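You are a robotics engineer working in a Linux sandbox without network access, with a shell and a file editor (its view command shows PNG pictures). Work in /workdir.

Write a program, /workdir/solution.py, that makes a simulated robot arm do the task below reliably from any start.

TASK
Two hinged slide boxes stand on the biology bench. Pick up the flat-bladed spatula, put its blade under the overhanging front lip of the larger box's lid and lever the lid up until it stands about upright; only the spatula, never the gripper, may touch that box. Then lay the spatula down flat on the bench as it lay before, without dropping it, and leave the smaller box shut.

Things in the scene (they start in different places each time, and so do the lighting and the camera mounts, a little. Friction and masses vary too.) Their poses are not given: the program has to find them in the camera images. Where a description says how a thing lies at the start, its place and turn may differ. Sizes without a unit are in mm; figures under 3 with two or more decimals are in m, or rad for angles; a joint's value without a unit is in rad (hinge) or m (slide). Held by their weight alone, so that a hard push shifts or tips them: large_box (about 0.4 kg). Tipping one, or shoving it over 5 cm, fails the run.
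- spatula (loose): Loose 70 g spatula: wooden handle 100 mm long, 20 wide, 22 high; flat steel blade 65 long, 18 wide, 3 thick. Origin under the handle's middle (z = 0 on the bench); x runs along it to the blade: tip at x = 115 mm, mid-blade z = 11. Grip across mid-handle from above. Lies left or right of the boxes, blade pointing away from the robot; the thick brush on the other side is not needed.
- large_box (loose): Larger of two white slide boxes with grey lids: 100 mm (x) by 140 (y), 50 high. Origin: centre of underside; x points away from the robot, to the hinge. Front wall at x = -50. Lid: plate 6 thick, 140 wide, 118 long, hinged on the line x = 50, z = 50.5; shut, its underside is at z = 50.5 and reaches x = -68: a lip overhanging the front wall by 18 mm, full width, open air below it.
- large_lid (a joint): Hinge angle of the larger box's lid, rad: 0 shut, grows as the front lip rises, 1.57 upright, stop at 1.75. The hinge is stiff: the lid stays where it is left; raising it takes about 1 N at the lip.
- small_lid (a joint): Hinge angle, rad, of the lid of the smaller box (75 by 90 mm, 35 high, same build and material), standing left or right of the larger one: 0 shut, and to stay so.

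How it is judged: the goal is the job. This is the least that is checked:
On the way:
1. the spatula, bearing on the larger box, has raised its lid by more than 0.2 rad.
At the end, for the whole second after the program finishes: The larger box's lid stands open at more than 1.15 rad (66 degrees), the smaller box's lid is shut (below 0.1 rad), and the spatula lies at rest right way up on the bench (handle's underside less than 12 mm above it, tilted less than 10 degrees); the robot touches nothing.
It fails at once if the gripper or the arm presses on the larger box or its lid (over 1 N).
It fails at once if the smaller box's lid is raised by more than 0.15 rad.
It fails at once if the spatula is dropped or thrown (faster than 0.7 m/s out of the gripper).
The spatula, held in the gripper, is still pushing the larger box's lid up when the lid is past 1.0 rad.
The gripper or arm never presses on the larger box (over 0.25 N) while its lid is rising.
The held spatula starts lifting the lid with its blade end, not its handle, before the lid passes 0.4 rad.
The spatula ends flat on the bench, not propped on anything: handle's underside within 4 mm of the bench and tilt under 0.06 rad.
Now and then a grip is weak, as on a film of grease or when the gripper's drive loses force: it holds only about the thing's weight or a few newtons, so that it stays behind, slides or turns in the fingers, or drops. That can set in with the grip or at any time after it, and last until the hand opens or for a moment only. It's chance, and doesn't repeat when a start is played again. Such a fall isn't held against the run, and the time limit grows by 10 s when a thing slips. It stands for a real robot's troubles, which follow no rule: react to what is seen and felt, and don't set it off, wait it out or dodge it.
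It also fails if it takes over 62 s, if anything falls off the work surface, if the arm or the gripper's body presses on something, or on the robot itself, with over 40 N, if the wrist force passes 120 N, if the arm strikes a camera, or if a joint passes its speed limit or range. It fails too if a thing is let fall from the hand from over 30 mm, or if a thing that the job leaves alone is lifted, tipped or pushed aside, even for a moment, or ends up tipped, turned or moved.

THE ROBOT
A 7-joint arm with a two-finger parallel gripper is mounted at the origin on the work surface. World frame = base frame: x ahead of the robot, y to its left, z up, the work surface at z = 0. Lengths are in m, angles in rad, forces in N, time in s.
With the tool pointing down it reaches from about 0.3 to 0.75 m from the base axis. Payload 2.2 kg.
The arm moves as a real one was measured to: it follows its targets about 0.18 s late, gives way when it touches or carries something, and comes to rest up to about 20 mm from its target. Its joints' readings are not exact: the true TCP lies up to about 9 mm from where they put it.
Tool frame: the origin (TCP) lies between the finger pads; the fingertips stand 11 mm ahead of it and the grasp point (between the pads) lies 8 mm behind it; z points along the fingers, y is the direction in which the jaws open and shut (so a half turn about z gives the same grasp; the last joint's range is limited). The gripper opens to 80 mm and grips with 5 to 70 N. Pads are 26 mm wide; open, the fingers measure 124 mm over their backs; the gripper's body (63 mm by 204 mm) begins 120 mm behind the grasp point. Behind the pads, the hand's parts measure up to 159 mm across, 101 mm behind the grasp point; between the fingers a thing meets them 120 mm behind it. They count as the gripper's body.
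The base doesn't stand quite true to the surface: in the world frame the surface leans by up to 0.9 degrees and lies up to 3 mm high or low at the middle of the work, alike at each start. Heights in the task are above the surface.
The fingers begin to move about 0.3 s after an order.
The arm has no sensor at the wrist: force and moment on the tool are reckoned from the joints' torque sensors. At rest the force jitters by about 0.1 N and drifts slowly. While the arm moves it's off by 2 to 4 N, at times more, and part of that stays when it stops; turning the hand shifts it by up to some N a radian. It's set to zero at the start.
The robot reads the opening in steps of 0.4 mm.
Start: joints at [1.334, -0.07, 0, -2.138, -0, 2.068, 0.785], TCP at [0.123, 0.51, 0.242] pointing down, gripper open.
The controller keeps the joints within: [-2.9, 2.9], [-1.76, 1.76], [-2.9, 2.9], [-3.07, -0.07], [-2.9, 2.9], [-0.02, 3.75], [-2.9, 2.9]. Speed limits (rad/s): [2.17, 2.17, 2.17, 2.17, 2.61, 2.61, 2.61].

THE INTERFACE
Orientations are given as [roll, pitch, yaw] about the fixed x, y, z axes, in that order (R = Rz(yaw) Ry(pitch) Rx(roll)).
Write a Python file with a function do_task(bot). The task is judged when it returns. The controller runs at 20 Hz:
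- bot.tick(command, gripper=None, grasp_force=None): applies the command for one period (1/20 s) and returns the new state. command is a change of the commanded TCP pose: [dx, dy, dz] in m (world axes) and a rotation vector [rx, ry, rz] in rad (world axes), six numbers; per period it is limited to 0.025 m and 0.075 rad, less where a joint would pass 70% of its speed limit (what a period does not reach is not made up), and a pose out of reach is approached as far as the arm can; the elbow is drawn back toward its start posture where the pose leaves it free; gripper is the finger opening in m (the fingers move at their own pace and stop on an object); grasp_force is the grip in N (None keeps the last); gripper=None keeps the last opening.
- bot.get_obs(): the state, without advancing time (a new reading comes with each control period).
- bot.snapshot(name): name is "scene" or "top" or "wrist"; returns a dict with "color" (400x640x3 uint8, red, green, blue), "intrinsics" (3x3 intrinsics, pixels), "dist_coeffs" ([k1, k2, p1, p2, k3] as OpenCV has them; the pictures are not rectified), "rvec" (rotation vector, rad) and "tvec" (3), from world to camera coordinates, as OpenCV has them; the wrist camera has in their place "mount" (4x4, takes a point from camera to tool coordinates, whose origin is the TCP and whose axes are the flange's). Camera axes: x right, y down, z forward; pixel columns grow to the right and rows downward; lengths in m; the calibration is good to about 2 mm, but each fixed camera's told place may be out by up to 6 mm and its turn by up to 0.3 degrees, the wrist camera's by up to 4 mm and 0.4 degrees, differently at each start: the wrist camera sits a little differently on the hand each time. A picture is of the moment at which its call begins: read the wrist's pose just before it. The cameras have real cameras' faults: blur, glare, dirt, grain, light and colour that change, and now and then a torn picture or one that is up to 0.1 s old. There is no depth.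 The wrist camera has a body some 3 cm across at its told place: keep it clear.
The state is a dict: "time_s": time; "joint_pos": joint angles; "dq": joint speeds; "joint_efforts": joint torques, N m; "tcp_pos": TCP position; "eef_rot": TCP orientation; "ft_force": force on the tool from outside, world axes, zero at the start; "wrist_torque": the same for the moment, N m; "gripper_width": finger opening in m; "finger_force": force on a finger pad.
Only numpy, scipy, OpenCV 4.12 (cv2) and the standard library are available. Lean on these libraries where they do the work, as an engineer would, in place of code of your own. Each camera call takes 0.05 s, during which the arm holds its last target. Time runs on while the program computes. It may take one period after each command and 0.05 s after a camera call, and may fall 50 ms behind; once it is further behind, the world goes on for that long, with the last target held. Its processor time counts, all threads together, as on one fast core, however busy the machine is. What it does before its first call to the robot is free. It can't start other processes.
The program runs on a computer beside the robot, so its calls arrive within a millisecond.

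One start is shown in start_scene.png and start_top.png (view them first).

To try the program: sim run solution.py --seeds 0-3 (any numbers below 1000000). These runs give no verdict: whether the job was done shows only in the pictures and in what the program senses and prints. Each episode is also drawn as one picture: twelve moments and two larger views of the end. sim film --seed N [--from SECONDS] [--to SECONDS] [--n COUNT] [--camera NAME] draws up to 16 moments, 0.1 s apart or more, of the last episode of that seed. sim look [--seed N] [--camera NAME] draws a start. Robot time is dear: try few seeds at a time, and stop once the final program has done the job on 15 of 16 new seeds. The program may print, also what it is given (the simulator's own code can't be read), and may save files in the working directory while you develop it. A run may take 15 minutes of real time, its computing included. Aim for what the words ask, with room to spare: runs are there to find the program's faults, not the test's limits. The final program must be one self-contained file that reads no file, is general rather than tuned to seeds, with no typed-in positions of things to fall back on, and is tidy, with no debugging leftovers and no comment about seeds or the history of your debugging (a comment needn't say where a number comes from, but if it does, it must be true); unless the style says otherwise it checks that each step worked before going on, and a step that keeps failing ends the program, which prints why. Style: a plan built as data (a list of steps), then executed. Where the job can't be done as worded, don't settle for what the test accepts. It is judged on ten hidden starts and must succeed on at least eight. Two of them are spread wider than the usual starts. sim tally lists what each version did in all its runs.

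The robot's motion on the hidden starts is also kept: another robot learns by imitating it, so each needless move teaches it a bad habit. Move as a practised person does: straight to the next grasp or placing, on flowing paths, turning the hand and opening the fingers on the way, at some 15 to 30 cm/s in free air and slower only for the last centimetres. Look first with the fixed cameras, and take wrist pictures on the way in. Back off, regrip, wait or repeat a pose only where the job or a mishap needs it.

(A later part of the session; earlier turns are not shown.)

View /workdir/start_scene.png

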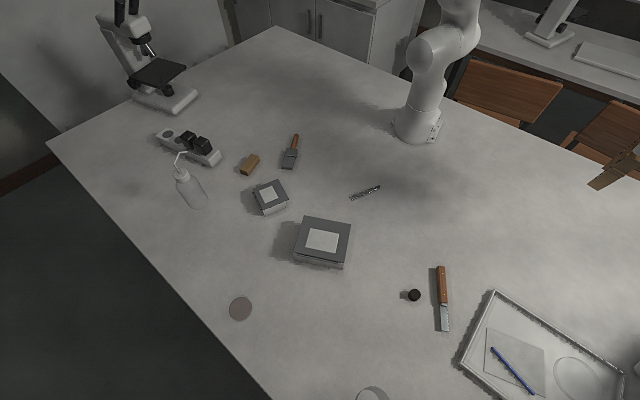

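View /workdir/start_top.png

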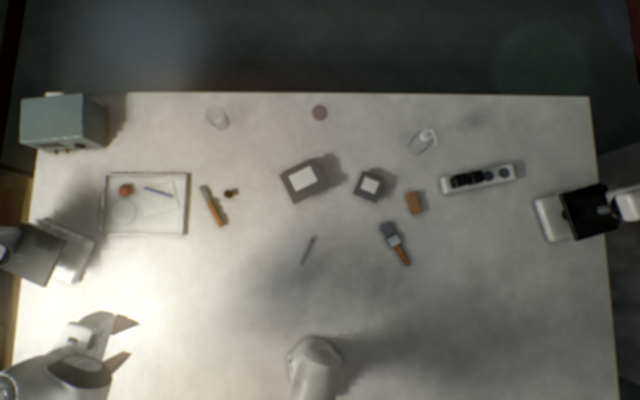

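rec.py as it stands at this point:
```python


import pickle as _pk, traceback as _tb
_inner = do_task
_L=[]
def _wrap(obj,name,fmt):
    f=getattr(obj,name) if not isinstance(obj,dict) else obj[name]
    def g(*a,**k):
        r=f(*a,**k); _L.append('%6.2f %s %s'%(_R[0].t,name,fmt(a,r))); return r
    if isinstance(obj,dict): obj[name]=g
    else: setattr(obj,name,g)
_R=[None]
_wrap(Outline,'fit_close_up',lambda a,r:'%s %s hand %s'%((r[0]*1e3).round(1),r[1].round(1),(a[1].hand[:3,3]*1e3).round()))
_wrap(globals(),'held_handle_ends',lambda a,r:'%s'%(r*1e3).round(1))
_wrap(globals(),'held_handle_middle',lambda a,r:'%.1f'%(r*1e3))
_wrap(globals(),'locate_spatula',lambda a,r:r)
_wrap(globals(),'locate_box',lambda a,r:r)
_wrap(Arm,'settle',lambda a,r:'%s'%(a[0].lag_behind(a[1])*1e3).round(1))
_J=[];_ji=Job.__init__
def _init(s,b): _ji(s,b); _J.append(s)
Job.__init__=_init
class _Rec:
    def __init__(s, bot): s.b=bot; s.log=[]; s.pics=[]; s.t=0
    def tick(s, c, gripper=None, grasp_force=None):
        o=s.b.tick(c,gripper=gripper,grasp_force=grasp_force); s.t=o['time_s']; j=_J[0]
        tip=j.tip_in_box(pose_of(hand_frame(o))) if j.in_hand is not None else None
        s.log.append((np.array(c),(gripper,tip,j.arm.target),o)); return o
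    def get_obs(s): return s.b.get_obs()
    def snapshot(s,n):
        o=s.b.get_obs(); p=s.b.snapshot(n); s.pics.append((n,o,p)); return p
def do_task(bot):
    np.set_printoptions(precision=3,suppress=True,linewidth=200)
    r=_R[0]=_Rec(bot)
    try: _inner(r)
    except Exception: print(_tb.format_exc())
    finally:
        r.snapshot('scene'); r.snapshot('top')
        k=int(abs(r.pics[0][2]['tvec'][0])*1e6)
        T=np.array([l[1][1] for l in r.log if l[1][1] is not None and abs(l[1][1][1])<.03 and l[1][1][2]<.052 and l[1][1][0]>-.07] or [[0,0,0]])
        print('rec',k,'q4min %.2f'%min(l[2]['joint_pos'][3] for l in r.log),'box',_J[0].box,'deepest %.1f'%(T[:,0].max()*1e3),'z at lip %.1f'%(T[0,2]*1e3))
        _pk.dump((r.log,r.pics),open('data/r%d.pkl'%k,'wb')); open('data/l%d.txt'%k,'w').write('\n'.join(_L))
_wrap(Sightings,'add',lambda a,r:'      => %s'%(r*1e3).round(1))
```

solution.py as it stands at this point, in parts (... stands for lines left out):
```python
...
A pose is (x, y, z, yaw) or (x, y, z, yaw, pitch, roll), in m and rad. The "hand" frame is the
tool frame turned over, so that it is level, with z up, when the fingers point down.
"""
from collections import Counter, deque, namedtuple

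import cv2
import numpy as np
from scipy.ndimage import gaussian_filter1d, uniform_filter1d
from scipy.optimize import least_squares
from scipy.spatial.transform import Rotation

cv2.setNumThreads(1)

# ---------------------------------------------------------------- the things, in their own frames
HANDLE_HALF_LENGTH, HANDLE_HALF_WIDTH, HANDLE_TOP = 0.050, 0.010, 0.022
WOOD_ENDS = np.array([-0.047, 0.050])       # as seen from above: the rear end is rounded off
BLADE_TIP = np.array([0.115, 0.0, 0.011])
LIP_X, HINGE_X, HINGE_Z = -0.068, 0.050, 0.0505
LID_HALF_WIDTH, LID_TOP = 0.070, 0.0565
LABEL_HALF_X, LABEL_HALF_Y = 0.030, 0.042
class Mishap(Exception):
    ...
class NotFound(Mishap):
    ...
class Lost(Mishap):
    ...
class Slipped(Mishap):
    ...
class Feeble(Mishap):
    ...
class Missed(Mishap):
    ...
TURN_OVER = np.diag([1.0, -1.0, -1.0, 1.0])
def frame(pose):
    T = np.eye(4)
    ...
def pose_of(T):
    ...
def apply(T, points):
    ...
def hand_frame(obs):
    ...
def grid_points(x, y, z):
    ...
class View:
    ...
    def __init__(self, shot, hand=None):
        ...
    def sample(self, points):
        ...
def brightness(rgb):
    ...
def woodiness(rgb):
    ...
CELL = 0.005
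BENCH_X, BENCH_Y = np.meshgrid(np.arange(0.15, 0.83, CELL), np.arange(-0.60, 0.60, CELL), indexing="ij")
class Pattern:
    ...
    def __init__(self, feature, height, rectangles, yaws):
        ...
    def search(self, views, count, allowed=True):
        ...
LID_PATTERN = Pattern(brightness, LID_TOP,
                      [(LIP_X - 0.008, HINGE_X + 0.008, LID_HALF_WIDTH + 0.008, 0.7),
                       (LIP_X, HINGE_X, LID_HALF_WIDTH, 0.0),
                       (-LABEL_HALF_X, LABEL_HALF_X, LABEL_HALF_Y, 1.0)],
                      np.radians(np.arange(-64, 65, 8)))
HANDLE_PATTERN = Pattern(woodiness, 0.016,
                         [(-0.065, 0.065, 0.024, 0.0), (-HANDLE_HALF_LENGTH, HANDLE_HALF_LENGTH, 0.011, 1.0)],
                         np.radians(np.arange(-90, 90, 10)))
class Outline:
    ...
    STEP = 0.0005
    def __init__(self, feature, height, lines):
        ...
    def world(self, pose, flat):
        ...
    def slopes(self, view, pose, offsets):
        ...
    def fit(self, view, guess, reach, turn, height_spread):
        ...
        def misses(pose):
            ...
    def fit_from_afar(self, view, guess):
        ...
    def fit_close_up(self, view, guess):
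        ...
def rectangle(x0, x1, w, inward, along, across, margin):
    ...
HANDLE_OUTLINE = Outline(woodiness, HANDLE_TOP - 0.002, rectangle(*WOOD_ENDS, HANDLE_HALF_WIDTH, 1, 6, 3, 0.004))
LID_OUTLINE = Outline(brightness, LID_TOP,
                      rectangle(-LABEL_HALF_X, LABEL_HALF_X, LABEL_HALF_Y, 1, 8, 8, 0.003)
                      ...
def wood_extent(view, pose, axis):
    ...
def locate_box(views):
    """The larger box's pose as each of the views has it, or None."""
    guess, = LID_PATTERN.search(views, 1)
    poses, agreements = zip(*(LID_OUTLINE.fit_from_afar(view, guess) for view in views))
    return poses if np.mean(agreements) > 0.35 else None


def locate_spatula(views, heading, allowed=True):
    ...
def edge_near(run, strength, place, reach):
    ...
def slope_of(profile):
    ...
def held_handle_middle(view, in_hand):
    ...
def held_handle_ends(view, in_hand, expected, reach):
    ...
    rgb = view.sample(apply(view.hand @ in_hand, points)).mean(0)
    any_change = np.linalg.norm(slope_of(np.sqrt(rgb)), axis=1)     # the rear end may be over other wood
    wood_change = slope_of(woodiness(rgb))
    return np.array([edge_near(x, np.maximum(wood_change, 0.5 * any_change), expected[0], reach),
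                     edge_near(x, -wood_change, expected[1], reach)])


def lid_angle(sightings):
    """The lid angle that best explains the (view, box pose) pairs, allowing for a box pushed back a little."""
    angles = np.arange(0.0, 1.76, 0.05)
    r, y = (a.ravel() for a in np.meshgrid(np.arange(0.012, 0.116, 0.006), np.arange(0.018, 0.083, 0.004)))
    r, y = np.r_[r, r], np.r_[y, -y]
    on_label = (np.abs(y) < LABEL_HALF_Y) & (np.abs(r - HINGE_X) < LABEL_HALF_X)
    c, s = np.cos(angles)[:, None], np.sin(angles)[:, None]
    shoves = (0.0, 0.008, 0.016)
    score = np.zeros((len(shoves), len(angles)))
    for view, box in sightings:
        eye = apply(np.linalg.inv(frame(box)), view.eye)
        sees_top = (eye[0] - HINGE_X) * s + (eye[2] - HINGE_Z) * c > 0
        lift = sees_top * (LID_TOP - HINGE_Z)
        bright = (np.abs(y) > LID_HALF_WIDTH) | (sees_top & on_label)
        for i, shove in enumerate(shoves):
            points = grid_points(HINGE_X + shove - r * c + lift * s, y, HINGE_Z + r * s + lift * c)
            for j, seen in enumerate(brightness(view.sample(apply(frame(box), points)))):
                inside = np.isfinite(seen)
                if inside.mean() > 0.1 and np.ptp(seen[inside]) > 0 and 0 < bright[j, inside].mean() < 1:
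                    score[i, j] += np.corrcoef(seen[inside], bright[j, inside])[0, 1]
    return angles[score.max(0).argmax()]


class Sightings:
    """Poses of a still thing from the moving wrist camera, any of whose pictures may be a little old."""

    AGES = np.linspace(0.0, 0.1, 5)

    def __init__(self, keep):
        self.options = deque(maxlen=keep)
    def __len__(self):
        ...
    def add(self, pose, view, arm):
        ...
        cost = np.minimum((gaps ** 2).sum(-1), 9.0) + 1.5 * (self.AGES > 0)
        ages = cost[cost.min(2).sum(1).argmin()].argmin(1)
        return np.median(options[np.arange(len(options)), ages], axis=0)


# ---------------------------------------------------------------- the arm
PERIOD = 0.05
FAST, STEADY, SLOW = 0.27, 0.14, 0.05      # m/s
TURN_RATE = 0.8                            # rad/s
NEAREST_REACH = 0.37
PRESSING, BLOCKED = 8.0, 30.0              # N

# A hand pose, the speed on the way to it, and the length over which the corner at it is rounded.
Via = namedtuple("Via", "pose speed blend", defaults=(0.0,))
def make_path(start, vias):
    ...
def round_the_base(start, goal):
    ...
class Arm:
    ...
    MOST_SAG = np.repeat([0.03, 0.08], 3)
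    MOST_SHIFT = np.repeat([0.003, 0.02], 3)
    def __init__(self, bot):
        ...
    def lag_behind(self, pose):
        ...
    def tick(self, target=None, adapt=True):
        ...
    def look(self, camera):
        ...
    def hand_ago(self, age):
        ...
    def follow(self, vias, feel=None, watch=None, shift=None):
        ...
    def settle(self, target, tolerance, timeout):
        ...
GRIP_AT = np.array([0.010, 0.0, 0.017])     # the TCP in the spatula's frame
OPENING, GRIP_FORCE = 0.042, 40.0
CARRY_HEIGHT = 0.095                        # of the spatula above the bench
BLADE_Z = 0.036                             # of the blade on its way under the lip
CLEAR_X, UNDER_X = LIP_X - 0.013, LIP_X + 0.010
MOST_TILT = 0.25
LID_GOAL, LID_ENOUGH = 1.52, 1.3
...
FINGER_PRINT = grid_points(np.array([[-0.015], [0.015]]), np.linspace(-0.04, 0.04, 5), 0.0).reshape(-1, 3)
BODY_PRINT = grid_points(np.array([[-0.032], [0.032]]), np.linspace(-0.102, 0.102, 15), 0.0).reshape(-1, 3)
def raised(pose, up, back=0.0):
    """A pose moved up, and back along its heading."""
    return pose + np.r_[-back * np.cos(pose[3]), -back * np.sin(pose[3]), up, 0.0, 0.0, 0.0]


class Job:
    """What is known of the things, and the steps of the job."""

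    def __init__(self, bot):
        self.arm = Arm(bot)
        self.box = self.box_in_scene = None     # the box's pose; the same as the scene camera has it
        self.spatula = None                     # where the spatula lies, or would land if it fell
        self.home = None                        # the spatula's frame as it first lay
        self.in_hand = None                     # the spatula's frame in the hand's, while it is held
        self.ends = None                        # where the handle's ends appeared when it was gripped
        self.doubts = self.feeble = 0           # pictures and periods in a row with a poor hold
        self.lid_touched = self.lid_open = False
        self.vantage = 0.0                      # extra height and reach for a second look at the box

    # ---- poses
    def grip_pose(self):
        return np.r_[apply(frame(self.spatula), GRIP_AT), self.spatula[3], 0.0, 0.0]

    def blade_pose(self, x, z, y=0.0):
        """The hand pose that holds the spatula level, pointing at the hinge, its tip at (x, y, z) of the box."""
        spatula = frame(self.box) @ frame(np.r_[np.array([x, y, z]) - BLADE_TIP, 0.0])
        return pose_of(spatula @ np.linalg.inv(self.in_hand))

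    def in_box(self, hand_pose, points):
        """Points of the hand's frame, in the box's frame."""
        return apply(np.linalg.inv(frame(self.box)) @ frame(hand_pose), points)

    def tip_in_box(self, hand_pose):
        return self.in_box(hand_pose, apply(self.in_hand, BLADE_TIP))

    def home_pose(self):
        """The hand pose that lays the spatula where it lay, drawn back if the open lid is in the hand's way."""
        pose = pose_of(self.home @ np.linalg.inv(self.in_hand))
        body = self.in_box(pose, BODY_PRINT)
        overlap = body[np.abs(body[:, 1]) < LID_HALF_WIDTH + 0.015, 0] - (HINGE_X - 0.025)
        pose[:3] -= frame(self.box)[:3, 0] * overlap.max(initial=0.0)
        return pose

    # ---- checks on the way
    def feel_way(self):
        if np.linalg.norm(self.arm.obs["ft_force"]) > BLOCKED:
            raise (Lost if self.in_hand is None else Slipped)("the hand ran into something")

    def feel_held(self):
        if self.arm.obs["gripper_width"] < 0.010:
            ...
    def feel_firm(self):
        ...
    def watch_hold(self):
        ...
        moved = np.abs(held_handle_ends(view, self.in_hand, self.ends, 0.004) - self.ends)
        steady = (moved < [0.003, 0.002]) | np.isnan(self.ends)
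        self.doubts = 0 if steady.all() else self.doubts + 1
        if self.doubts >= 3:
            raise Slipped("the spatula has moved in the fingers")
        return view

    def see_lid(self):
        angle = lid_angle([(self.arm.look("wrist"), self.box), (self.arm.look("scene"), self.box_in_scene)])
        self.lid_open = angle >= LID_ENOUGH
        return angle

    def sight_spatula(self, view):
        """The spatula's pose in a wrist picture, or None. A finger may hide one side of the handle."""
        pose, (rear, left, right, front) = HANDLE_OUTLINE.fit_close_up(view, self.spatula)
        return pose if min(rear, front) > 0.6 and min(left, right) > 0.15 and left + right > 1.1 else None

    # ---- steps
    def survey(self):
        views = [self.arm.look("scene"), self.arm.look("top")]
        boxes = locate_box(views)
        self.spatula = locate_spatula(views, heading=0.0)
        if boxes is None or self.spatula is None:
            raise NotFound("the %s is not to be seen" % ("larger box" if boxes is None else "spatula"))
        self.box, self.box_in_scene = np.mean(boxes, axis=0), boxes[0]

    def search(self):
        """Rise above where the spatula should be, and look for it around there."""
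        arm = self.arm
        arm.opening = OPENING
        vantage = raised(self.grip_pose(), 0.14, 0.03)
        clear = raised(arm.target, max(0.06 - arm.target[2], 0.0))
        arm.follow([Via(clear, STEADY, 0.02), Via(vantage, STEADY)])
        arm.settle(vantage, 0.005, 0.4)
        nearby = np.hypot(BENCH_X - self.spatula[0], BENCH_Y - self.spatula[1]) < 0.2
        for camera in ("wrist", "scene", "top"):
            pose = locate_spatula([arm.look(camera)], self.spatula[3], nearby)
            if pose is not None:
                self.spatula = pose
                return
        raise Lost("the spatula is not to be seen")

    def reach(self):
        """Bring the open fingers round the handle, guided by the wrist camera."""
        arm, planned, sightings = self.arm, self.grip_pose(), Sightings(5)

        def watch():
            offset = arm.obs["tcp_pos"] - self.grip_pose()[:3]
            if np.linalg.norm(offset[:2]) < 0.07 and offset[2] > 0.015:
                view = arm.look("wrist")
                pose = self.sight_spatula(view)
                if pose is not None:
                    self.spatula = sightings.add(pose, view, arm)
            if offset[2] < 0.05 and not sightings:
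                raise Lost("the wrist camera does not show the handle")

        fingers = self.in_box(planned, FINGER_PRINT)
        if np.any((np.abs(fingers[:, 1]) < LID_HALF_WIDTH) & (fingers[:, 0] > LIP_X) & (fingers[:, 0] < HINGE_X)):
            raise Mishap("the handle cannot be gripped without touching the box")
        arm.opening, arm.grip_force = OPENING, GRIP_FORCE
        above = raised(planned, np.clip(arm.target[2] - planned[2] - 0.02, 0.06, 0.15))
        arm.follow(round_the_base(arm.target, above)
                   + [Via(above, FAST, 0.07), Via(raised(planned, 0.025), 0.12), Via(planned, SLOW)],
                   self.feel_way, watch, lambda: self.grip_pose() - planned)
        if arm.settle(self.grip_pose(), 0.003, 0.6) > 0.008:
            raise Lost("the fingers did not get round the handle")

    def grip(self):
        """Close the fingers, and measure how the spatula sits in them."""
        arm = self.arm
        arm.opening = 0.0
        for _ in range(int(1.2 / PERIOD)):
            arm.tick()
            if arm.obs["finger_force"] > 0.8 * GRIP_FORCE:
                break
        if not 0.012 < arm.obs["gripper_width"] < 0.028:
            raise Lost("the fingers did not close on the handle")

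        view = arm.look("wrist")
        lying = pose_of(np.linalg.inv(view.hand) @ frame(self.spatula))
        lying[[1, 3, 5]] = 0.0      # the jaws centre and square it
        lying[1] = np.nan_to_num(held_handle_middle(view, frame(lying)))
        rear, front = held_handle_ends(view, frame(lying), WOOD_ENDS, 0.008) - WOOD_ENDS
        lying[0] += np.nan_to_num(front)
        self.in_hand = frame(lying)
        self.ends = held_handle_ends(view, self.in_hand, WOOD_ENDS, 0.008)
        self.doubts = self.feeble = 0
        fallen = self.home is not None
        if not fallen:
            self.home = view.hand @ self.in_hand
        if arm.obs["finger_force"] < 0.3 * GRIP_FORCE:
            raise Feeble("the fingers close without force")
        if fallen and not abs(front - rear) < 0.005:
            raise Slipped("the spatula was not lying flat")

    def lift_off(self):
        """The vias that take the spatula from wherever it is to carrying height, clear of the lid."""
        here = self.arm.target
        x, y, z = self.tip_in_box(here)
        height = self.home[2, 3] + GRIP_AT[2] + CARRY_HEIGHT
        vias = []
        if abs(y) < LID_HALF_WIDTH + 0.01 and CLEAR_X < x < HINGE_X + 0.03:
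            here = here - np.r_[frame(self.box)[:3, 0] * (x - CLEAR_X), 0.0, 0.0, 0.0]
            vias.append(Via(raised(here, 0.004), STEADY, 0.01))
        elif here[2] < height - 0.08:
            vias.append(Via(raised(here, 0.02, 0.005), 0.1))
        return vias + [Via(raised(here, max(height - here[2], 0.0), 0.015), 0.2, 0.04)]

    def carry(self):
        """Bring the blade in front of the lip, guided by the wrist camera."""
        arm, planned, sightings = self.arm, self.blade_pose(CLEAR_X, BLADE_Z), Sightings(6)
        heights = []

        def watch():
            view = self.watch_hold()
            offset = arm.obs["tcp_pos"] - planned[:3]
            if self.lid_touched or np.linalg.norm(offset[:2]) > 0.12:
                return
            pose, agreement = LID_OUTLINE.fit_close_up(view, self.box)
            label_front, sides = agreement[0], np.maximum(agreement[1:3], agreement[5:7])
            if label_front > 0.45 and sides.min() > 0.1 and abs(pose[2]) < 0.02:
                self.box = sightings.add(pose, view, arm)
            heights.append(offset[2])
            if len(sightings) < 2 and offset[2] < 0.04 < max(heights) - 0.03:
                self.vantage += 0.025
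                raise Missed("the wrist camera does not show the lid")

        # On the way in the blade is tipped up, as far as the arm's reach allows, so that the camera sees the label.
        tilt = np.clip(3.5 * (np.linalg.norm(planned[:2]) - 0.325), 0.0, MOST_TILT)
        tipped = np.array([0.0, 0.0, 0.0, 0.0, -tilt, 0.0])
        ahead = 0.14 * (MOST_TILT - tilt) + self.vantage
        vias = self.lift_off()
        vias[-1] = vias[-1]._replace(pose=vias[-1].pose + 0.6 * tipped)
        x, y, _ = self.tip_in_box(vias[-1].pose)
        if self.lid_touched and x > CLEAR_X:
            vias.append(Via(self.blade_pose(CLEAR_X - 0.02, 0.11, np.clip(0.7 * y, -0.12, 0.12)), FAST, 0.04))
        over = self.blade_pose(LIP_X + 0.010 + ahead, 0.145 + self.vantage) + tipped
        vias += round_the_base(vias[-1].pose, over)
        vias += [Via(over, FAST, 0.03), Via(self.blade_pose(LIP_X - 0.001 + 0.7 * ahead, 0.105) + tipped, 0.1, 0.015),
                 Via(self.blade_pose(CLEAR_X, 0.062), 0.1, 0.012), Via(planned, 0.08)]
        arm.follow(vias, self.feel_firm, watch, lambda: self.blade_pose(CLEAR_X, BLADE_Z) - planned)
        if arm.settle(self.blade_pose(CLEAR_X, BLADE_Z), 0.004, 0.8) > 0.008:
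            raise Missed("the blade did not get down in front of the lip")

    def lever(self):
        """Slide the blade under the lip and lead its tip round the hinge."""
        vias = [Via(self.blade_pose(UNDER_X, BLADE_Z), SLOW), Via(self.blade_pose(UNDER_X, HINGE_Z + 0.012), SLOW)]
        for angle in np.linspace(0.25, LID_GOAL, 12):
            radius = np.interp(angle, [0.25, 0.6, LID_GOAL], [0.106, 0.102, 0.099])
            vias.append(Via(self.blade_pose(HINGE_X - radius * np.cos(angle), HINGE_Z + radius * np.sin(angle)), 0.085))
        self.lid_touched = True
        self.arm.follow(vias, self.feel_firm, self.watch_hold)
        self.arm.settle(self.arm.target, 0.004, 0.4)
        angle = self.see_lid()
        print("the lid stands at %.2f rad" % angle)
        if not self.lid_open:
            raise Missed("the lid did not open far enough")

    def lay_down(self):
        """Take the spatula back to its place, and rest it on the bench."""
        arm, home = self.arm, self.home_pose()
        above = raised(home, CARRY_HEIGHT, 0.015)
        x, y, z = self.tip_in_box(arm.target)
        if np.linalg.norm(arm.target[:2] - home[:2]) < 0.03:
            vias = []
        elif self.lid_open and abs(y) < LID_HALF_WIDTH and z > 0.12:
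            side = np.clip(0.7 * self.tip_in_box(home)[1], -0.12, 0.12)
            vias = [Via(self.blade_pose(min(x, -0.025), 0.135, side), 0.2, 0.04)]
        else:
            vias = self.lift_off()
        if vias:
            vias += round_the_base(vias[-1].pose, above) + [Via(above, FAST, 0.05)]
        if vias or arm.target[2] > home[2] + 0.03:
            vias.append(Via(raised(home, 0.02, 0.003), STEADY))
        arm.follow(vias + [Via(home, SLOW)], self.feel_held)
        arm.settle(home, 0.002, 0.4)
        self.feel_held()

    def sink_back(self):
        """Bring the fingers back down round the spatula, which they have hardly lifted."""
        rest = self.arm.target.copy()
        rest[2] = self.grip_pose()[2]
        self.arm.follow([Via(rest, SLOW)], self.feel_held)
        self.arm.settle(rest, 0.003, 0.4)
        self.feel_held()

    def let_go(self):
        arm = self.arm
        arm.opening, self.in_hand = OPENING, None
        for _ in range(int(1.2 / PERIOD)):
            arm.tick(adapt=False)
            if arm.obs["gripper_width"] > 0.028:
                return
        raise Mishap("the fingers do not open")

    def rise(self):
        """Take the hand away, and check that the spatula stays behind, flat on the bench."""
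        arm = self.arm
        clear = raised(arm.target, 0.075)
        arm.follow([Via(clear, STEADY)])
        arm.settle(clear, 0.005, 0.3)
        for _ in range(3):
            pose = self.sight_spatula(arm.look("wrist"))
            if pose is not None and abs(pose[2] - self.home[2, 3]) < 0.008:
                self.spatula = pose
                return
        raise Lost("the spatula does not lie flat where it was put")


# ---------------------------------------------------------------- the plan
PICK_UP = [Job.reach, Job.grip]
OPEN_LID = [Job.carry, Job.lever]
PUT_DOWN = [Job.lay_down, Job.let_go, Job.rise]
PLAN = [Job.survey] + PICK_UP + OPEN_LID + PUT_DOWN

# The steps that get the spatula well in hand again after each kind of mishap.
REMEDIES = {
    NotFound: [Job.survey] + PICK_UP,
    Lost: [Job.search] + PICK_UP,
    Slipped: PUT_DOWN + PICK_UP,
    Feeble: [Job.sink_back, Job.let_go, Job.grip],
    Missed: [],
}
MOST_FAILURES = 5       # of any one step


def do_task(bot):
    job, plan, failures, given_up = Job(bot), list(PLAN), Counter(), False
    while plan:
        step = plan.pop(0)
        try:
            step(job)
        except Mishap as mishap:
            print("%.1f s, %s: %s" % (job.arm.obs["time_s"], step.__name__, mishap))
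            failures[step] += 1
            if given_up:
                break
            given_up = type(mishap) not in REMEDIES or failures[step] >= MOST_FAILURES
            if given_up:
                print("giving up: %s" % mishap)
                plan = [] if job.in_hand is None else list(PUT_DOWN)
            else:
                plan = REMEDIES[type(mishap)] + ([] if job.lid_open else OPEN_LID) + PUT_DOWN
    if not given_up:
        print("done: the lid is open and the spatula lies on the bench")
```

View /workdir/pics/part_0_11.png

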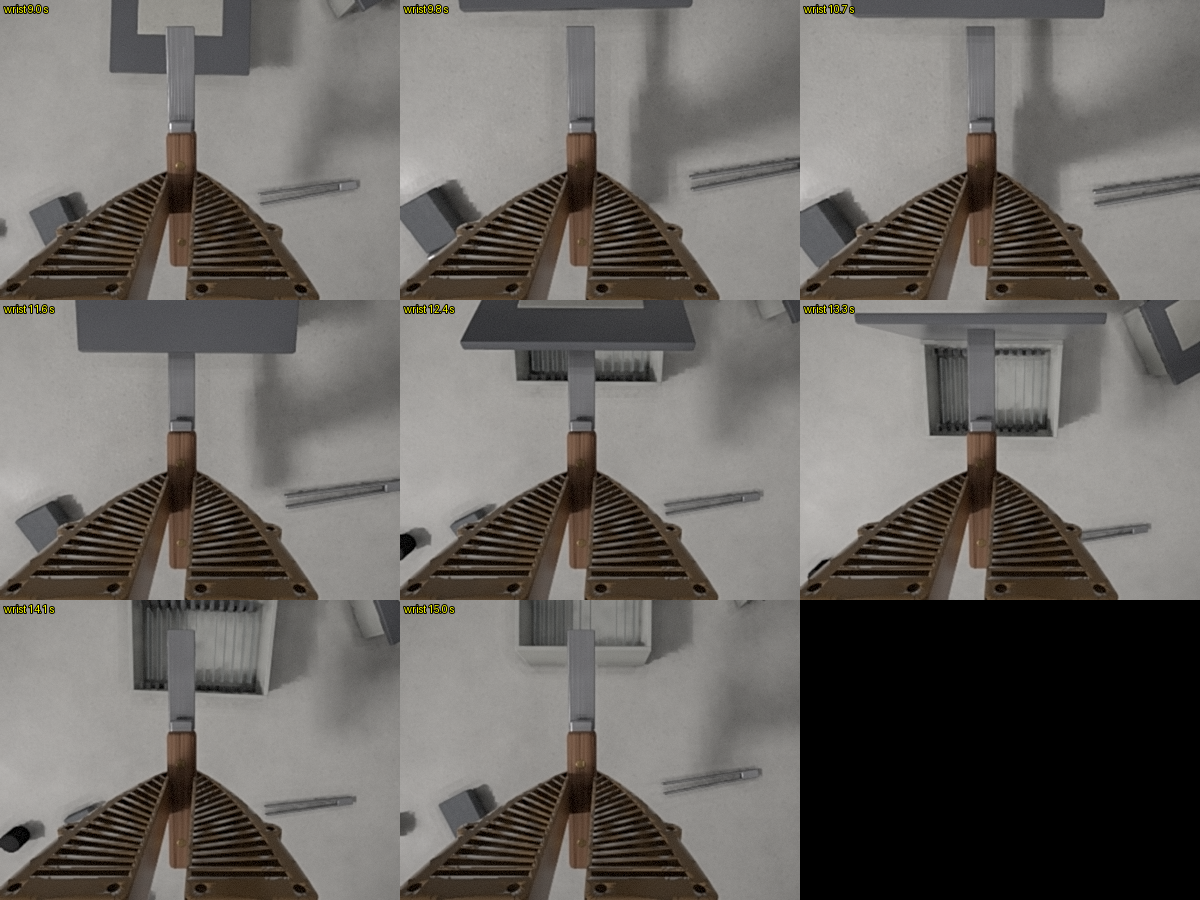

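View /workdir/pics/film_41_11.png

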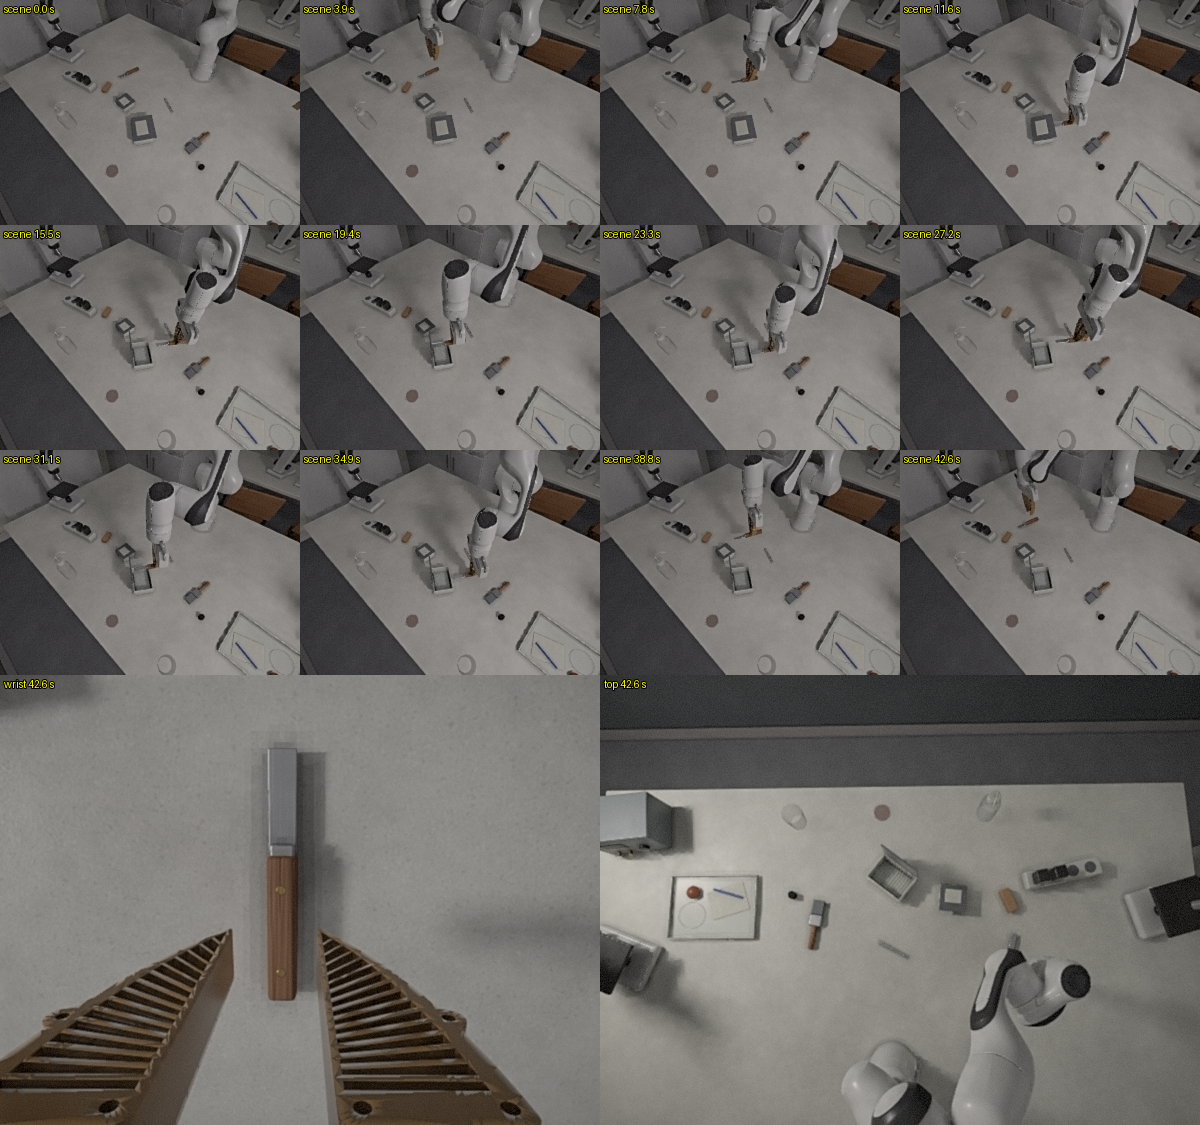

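```bash
cd /workdir; cat > t8.py <<'E'
from solution import *
import pickle,glob,time
np.set_printoptions(precision=2,suppress=True,linewidth=250)
def lid_angle2(view, box):
    angles = np.arange(0.0, 1.76, 0.02)
    c, s = np.cos(angles)[:, None], np.sin(angles)[:, None]
    y = np.arange(-0.085, 0.0851, 0.001)
    def row(lift):
        x, z = HINGE_X - .118 * c + lift * s, HINGE_Z + .118 * s + lift * c
        return np.log(view.sample(apply(frame(box), grid_points(x, y, z))).mean(-1)+.05)
    lip=row(.004)
    score=[]
    for d in (-.004,-.002,0,.002,.004):
      tot=[]
      for side in (-1,1):
        u=side*(y-d); tot.append(lip[:,(u>.072)&(u<.078)].mean(1)-lip[:,(u>.062)&(u<.068)].mean(1))
      tot=np.array(tot); score.append(tot.mean(0)+tot.min(0))
    score=np.nan_to_num(np.array(score)).max(0)
    return angles,score
ims=[]
for f in sorted(glob.glob('data/r*.pkl')):
    k=f[6:-4]
    try:
        log,pics=pickle.load(open(f,'rb')); L=[l for l in open(f'data/l{k}.txt') if '=>' in l][-1]
    except Exception: continue
    box=np.array(L.split('[')[1].split(']')[0].split(),float)/1e3
    i=[i for i,p in enumerate(pics) if p[0]=='scene'][1]-1
    n,o,p=pics[i]; a,s=lid_angle2(View(p,hand_frame(o)),box); ims.append(cv2.convertScaleAbs(p['color'][:200],alpha=140/np.median(p['color'])))
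    print(k,'%.2f %.2f other %.2f'%(a[s.argmax()],s.max(),s[a<1.3].max()),end=' | ')
    for n,o,p in pics[i-12:i:2]:
        a,s=lid_angle2(View(p,hand_frame(o)),box); print('%.2f(%.2f)'%(a[s.argmax()],s.max()),end=' ')
    print()
cv2.imwrite('pics/a.png',np.vstack([np.hstack(ims[i:i+3]) for i in range(0,len(ims)-2,3)])[...,::-1])
E
python3 t8.py
```

View /workdir/pics/a.png

```text
325303 1.52 0.75 other 0.24 | 0.20(1.30) 0.52(1.34) 0.76(1.74) 1.00(1.48) 1.18(1.19) 1.40(1.10) 
330907 1.52 1.32 other 0.26 | 0.14(0.74) 0.40(1.45) 0.66(1.88) 0.92(0.50) 1.14(0.22) 1.36(0.71) 
347645 1.56 1.87 other 0.16 | 0.26(1.07) 0.52(1.22) 0.78(1.87) 1.00(1.94) 1.20(1.25) 1.42(1.64) 
356413 1.46 1.24 other 0.57 | 0.16(0.79) 0.30(1.13) 0.56(1.49) 0.80(1.47) 1.04(1.59) 1.26(1.21) 
357672 1.42 0.57 other 0.46 | 0.22(0.86) 0.52(0.85) 0.76(1.04) 1.00(1.11) 1.20(0.95) 1.34(0.60) 
363701 1.52 0.81 other 0.18 | 0.12(0.29) 0.12(0.25) 0.30(0.42) 0.68(0.55) 1.00(0.54) 1.28(0.71) 
374932 1.56 1.74 other 0.93 | 0.24(1.52) 0.52(1.42) 0.78(2.07) 1.02(1.56) 1.28(0.86) 1.44(1.71) 
374995 1.44 0.87 other 0.19 | 0.22(0.35) 0.48(0.52) 0.72(0.99) 0.96(1.32) 1.16(0.97) 1.38(0.81) 
375361 1.46 0.87 other 0.17 | 0.12(0.43) 0.14(0.39) 0.30(0.52) 0.68(0.94) 0.88(0.18) 1.30(0.44) 
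377242 1.48 0.56 other 0.31 | 0.16(0.52) 0.34(0.98) 0.58(1.62) 0.84(1.83) 1.18(0.90) 1.36(0.84) 
382786 1.48 0.48 other 0.21 | 0.14(0.89) 0.40(1.23) 0.68(1.31) 0.94(1.54) 1.16(1.13) 1.40(0.93) 
395984 1.52 2.66 other 0.31 | 0.14(1.88) 0.44(4.62) 0.70(4.28) 0.94(3.15) 1.16(2.90) 1.40(2.95) 
401113 1.54 0.93 other 0.27 | 0.22(2.15) 0.44(2.26) 0.68(4.85) 0.92(5.84) 1.14(3.38) 1.36(2.68)
```

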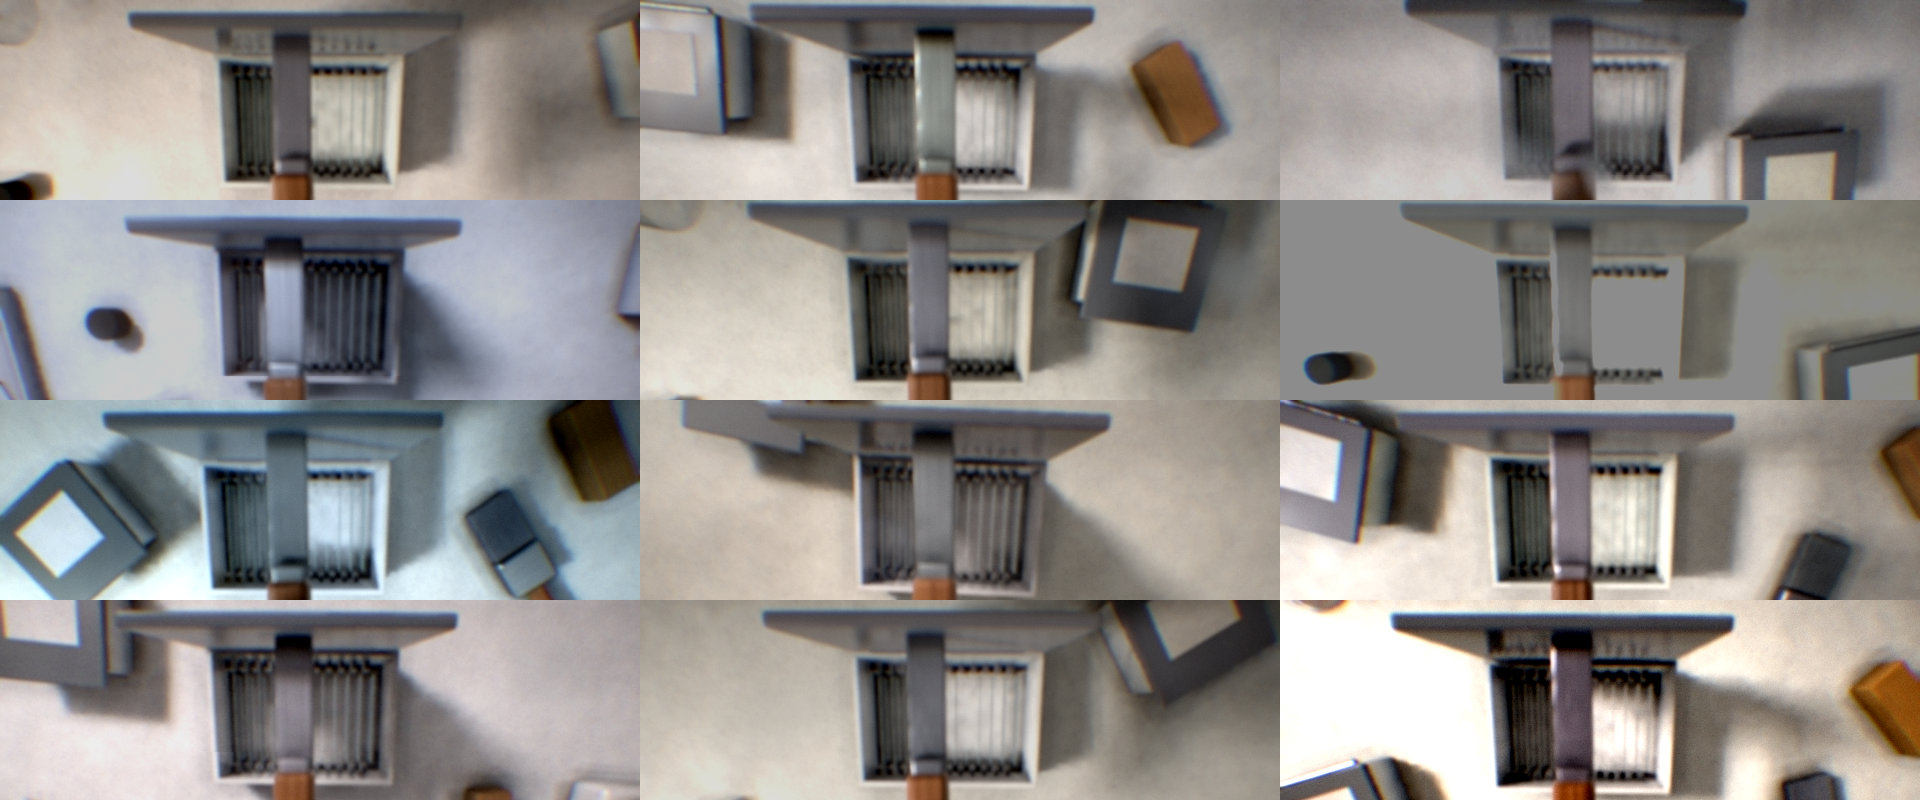

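```bash
cd /workdir; python3 - <<'E'
s=open('solution.py').read()
def rep(a,b):
    global s
    assert s.count(a)==1,a
    s=s.replace(a,b)
def between(a,b,new):
    global s
    assert s.count(a)==1 and s.count(b)==1,(a,b)
    s=s[:s.index(a)]+new+s[s.index(b):]
between('def lid_angle(','class Sightings','''LID_ANGLES = np.arange(0.0, 1.76, 0.02)


def lip_evidence(view, box):
    """For each of LID_ANGLES, how clearly the dark lip's two corners show where that angle puts them."""
    c, s = np.cos(LID_ANGLES)[:, None], np.sin(LID_ANGLES)[:, None]
    length, lift, y = HINGE_X - LIP_X, 0.004, np.linspace(-0.083, 0.083, 167)
    points = grid_points(HINGE_X - length * c + lift * s, y, HINGE_Z + length * s + lift * c)
    shade = np.log(view.sample(apply(frame(box), points)).mean(-1) + 0.05)
    evidence = []
    for middle in np.linspace(-0.004, 0.004, 5):
        beyond = [side * (y - middle) - LID_HALF_WIDTH for side in (-1, 1)]
        steps = [shade[:, np.abs(b - 0.005) < 0.003].mean(1) - shade[:, np.abs(b + 0.005) < 0.003].mean(1)
                 for b in beyond]
        evidence.append(np.nan_to_num(np.mean(steps, axis=0) + np.min(steps, axis=0)))
    return maximum_filter1d(np.max(evidence, axis=0), 5)


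def lid_angle(stroke):
    """How far the lid followed the blade, from the (blade's angle, lip evidence) pairs of a stroke."""
    support = sum(np.interp(np.minimum(LID_ANGLES, blade), LID_ANGLES, evidence) for blade, evidence in stroke)
    return LID_ANGLES[np.argmax(support)]


''')
rep("import gaussian_filter1d, uniform","import gaussian_filter1d, maximum_filter1d, uniform")
between('    def see_lid(','    def sight_spatula','')
rep('''        self.box = self.box_in_scene = None     # the box's pose; the same as the scene camera has it
''','''        self.box = None                         # the larger box's pose
''')
rep('''    """The larger box's pose as each of the views has it, or None."""''','''    """The larger box's pose, or None."""''')
rep("return poses if np.mean(agreements) > 0.35 else None","return np.mean(poses, axis=0) if np.mean(agreements) > 0.35 else None")
between('        boxes = locate_box','    def search(self):','''        self.box, self.spatula = locate_box(views), locate_spatula(views, heading=0.0)
        if self.box is None or self.spatula is None:
            raise NotFound("the %s is not to be seen" % ("larger box" if self.box is None else "spatula"))

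''')
rep('''        for camera in ("wrist", "scene", "top"):
            pose = locate_spatula([arm.look(camera)], self.spatula[3], nearby)''','''        for camera, allowed in (("wrist", nearby), ("scene", nearby), ("top", nearby), ("scene", True)):
            pose = locate_spatula([arm.look(camera)], self.spatula[3], allowed)''')
between('    def lever(','    def sink_back','''    def lever(self):
        """Slide the blade under the lip and lead its tip round the hinge, watching the lid follow."""
        arm, stroke = self.arm, []

        def watch():
            view = self.watch_hold()
            x, _, z = self.tip_in_box(pose_of(view.hand))
            blade = np.arctan2(z - HINGE_Z, HINGE_X - x)
            if blade > 0.9:
                stroke.append((blade, lip_evidence(view, self.box)))

        vias = [Via(self.blade_pose(UNDER_X, z), SLOW) for z in (BLADE_Z, HINGE_Z + 0.012)]
        for angle in np.linspace(0.25, LID_GOAL, 12):
            radius = np.interp(angle, [0.25, 0.6, LID_GOAL], [0.106, 0.102, 0.099])
            vias.append(Via(self.blade_pose(HINGE_X - radius * np.cos(angle), HINGE_Z + radius * np.sin(angle)), 0.085))
        self.lid_touched = True
        arm.follow(vias, self.feel_firm, watch)
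        arm.settle(arm.target, 0.004, 0.4)
        watch()
        angle = lid_angle(stroke)
        if angle < LID_ENOUGH:
            raise Missed("the lid followed the blade only to %.2f rad" % angle)
        self.lid_open = True
        print("the lid followed the blade to %.2f rad" % angle)

    def lay_down(self):
        """Take the spatula back to its place, and rest it on the bench."""
        arm, home = self.arm, self.home_pose()

        def watch():
            if arm.obs["tcp_pos"][2] > home[2] + 0.04:
                self.watch_hold()

        x, y, z = self.tip_in_box(arm.target)
        if abs(y) < LID_HALF_WIDTH and z > 0.12:
            side = np.clip(0.7 * self.tip_in_box(home)[1], -0.12, 0.12)
            vias = [Via(self.blade_pose(min(x, -0.025), 0.135, side), 0.2, 0.04)]
        else:
            vias = self.lift_off(CARRY_HEIGHT)
        above = raised(home, CARRY_HEIGHT, 0.015)
        vias += round_the_base(vias[-1].pose, above)
        vias += [Via(above, FAST, 0.05), Via(raised(home, 0.02, 0.003), STEADY), Via(home, SLOW)]
        arm.follow(vias, self.feel_held, watch)
        arm.settle(home, 0.002, 0.4)
        self.feel_held()

    def ease_down(self):
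        """Rest a slipped spatula in its place, on an arc about its tip, so that a hanging blade swings level."""
        arm, home = self.arm, self.home_pose()
        radius = BLADE_TIP[0] - GRIP_AT[0]
        arc = [raised(home, radius * np.sin(a), radius * (np.cos(a) - 1)) for a in np.linspace(1.3, 0.0, 9)]
        if np.linalg.norm(arm.target[:2] - home[:2]) < 0.06:
            vias, arc = [], [pose for pose in arc[:-1] if pose[2] < arm.obs["tcp_pos"][2]] + [home]
        else:
            vias, above = self.lift_off(radius + 0.025), raised(arc[0], 0.03)
            vias += round_the_base(vias[-1].pose, above) + [Via(above, FAST, 0.03)]
        arm.follow(vias + [Via(pose, 0.1) for pose in arc[:-1]] + [Via(home, SLOW)], self.feel_held)
        arm.settle(home, 0.002, 0.4)
        self.feel_held()

''')
between('    def lift_off(','    def carry(','')
rep('''    # ---- checks on the way
''','''    def lift_off(self, height):
        """The vias that take the spatula from wherever it is, clear of the lid, to a height above the bench."""
        here, level = self.arm.target, self.home[2, 3] + GRIP_AT[2]
        x, y, _ = self.tip_in_box(here)
        vias = []
        if abs(y) < LID_HALF_WIDTH + 0.01 and CLEAR_X < x < HINGE_X + 0.03:
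            here = here - np.r_[frame(self.box)[:3, 0] * (x - CLEAR_X), 0.0, 0.0, 0.0]
            vias.append(Via(raised(here, 0.004), STEADY, 0.01))
        elif here[2] < level + 0.015:
            vias.append(Via(raised(here, 0.02, 0.005), 0.1))
        return vias + [Via(raised(here, max(level + height - here[2], 0.0), 0.015), 0.2, 0.04)]

    # ---- checks on the way
''')
rep("vias = self.lift_off()\n        vias[-1]","vias = self.lift_off(CARRY_HEIGHT)\n        vias[-1]")
rep("FAST, STEADY, SLOW = 0.27, 0.14, 0.05","FAST, STEADY, SLOW = 0.27, 0.16, 0.05")
rep("Via(raised(planned, 0.025), 0.12)","Via(raised(planned, 0.025), STEADY)")
rep('''        vias += [Via(over, FAST, 0.03), Via(self.blade_pose(LIP_X - 0.001 + 0.7 * ahead, 0.105) + tipped, 0.1, 0.015),
                 Via(self.blade_pose(CLEAR_X, 0.062), 0.1, 0.012), Via(planned, 0.08)]''','''        vias += [Via(over, FAST, 0.03),
                 Via(self.blade_pose(LIP_X + 0.7 * ahead, 0.105) + tipped, 0.11, 0.015),
                 Via(self.blade_pose(CLEAR_X, 0.064), 0.12, 0.012),
                 Via(planned, 0.08)]''')
rep('''        fallen = self.home is not None
        if not fallen:
            self.home = view.hand @ self.in_hand
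        if arm.obs["finger_force"] < 0.3 * GRIP_FORCE:
            raise Feeble("the fingers close without force")
        if fallen and not abs(front - rear) < 0.005:
            raise Slipped("the spatula was not lying flat")
''','''        if self.home is None:
            self.home = view.hand @ self.in_hand
        if arm.obs["finger_force"] < 0.3 * GRIP_FORCE:
            raise Feeble("the fingers close without force")
        moved = np.linalg.norm(self.spatula[:2] - self.home[:2, 3]) > 0.02
        if moved and not abs(front - rear) < 0.005:
            raise Slipped("the spatula was not lying flat")
''')
between('PICK_UP = [','MOST_FAILURES =','''PICK_UP = [Job.reach, Job.grip]
OPEN_LID = [Job.carry, Job.lever]
RELEASE = [Job.let_go, Job.rise]
PUT_BACK = [Job.lay_down] + RELEASE
EASE_BACK = [Job.ease_down] + RELEASE
PLAN = [Job.survey] + PICK_UP + OPEN_LID + PUT_BACK

# The plan that follows each kind of mishap: (while the lid is yet to be opened, once it is open).
NEW_PLANS = {
    NotFound: (PLAN, None),
    Lost: ([Job.search] + PICK_UP + OPEN_LID + PUT_BACK, [Job.search] + PICK_UP + PUT_BACK),
    Slipped: (EASE_BACK + PICK_UP + OPEN_LID + PUT_BACK, EASE_BACK),
    Feeble: ([Job.sink_back, Job.let_go, Job.grip] + OPEN_LID + PUT_BACK, [Job.let_go, Job.grip] + PUT_BACK),
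    Missed: (OPEN_LID + PUT_BACK, None),
}
''')
rep('''MOST_FAILURES = 5       # of any one step
''','''MOST_FAILURES = 5       # of any one step
LAST_RETRY = 55.0       # s
''')
s=s[:s.index('def do_task')]+'''def do_task(bot):
    job, plan, failures, given_up = Job(bot), list(PLAN), Counter(), False
    while plan:
        step = plan.pop(0)
        try:
            step(job)
        except Mishap as mishap:
            now = job.arm.obs["time_s"]
            print("%.1f s, %s: %s" % (now, step.__name__, mishap))
            if given_up:
                break
            failures[step] += 1
            plan = list(NEW_PLANS.get(type(mishap), (None, None))[job.lid_open] or [])
            if not plan or failures[step] >= MOST_FAILURES or now > LAST_RETRY:
                print("giving up: %s" % mishap)
                given_up, plan = True, [] if job.in_hand is None else list(EASE_BACK)
    if not given_up:
        print("done: the lid is open and the spatula lies on the bench")
'''
# a spatula on its side
rep('''        view = arm.look("wrist")
        lying =''','''        if arm.obs["finger_force"] > 0.8 * GRIP_FORCE:
            self.handle_width = self.handle_width or arm.obs["gripper_width"]

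        view = arm.look("wrist")
        lying =''')
s=s.replace('''        if arm.obs["finger_force"] > 0.8 * GRIP_FORCE:
            self.handle_width = self.handle_width or arm.obs["gripper_width"]

''','')
open('solution.py','w').write(s)
E
sed -i "s/s.pics.append((n,o,p))/s.pics.append((n,o,p) if len(s.pics)<120 else (n,o,{**p,'color':p['color'][::4,::4].copy()}))/" rec.py
cat >> rec.py <<'E'
_wrap(globals(),'lid_angle',lambda a,r:'%.2f %s'%(r,[(round(float(b),2),round(float(np.interp(b,LID_ANGLES,e)),1),round(float(e[:60].max()),1)) for b,e in a[0]]))
E
cat solution.py rec.py > dev.py; sim run dev.py --seeds 11,16-20 | grep -v drawn; grep -h 'lid_angle .* \[' data/l*.txt
```

```text
seed 11: ran (19.13 s, 0.18 s of it while the program computed)
  peaks (forces smoothed over 0.04 s; joint_speed as a share of its limit): {'wrist_N': 2.68, 'joint_speed': 0.47}
  printed:
    the lid followed the blade to 1.46 rad
    done: the lid is open and the spatula lies on the bench
    rec 361851 q4min -2.84 box [ 0.609 -0.     0.004 -0.658] deepest -54.6 z at lip 36.2
seed 16: ran (17.86 s, 0.21 s of it while the program computed)
  peaks (forces smoothed over 0.04 s; joint_speed as a share of its limit): {'wrist_N': 2.51, 'joint_speed': 0.41}
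  printed:
    the lid followed the blade to 1.44 rad
    done: the lid is open and the spatula lies on the bench
    rec 374091 q4min -2.84 box [ 0.577 -0.105  0.008  0.083] deepest -52.7 z at lip 39.3
seed 17: ran (15.47 s, 0.27 s of it while the program computed)
  peaks (forces smoothed over 0.04 s; joint_speed as a share of its limit): {'wrist_N': 3.69, 'joint_speed': 0.45}
  printed:
    the lid followed the blade to 1.46 rad
    done: the lid is open and the spatula lies on the bench
    rec 328509 q4min -2.59 box [0.668 0.125 0.008 0.024] deepest -53.5 z at lip 39.7
seed 18: ran (17.73 s, 0.28 s of it while the program computed)
  peaks (forces smoothed over 0.04 s; joint_speed as a share of its limit): {'wrist_N': 2.96, 'joint_speed': 0.52}
  printed:
    the lid followed the blade to 1.46 rad
    done: the lid is open and the spatula lies on the bench
    rec 362545 q4min -2.69 box [ 0.67  -0.159  0.011 -0.444] deepest -53.2 z at lip 40.0
seed 19: ran (17.47 s, 0.17 s of it while the program computed)
  peaks (forces smoothed over 0.04 s; joint_speed as a share of its limit): {'wrist_N': 2.65, 'joint_speed': 0.4}
  printed:
    the lid followed the blade to 1.44 rad
    done: the lid is open and the spatula lies on the bench
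    rec 349008 q4min -2.91 box [ 0.579 -0.054  0.007 -0.18 ] deepest -52.4 z at lip 39.2
seed 20: ran (18.69 s, 0.19 s of it while the program computed)
  peaks (forces smoothed over 0.04 s; joint_speed as a share of its limit): {'wrist_N': 29.8, 'joint_speed': 0.39}
  printed:
    2.9 s, reach: the hand ran into something
    the lid followed the blade to 1.48 rad
    done: the lid is open and the spatula lies on the bench
    rec 360466 q4min -2.73 box [ 0.619 -0.165  0.008 -0.191] deepest -52.6 z at lip 40.0
6 run
 10.10 lid_angle 1.46 [(1.02, 1.9, 1.9), (1.14, 1.5, 1.5), (1.26, 1.4, 1.2), (1.39, 1.5, 0.3), (1.49, 1.4, 0.3), (1.52, 1.4, 0.2)]
 11.93 lid_angle 1.44 [(0.9, 2.5, 2.5), (1.03, 0.2, 1.7), (1.14, 0.7, 0.9), (1.26, 1.0, 0.7), (1.39, 1.7, 0.5), (1.48, 1.7, 0.5)]
 12.84 lid_angle 1.48 [(0.9, 4.3, 4.3), (1.02, 2.6, 2.6), (1.14, 2.2, 2.2), (1.26, 1.8, 0.3), (1.38, 1.8, 0.3), (1.48, 1.7, 0.3), (1.52, 1.9, 0.3)]
 13.08 lid_angle 1.46 [(0.91, 2.0, 2.2), (1.04, 2.0, 2.0), (1.16, 1.4, 1.4), (1.28, 1.5, 0.2), (1.38, 1.7, 0.2), (1.47, 1.5, 0.2), (1.5, 1.4, 0.3)]
 12.00 lid_angle 1.46 [(0.9, 1.2, 1.2), (1.02, 1.1, 1.1), (1.14, 0.8, 0.8), (1.26, 1.0, 0.1), (1.38, 1.6, 0.2), (1.49, 1.7, 0.2), (1.52, 1.7, 0.2)]
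 11.66 lid_angle 1.44 [(0.91, 2.3, 2.3), (1.03, 2.0, 2.0), (1.14, 1.5, 1.5), (1.25, 1.5, 0.3), (1.38, 1.6, 0.2), (1.48, 1.4, 0.2), (1.51, 1.2, 0.2)]
```

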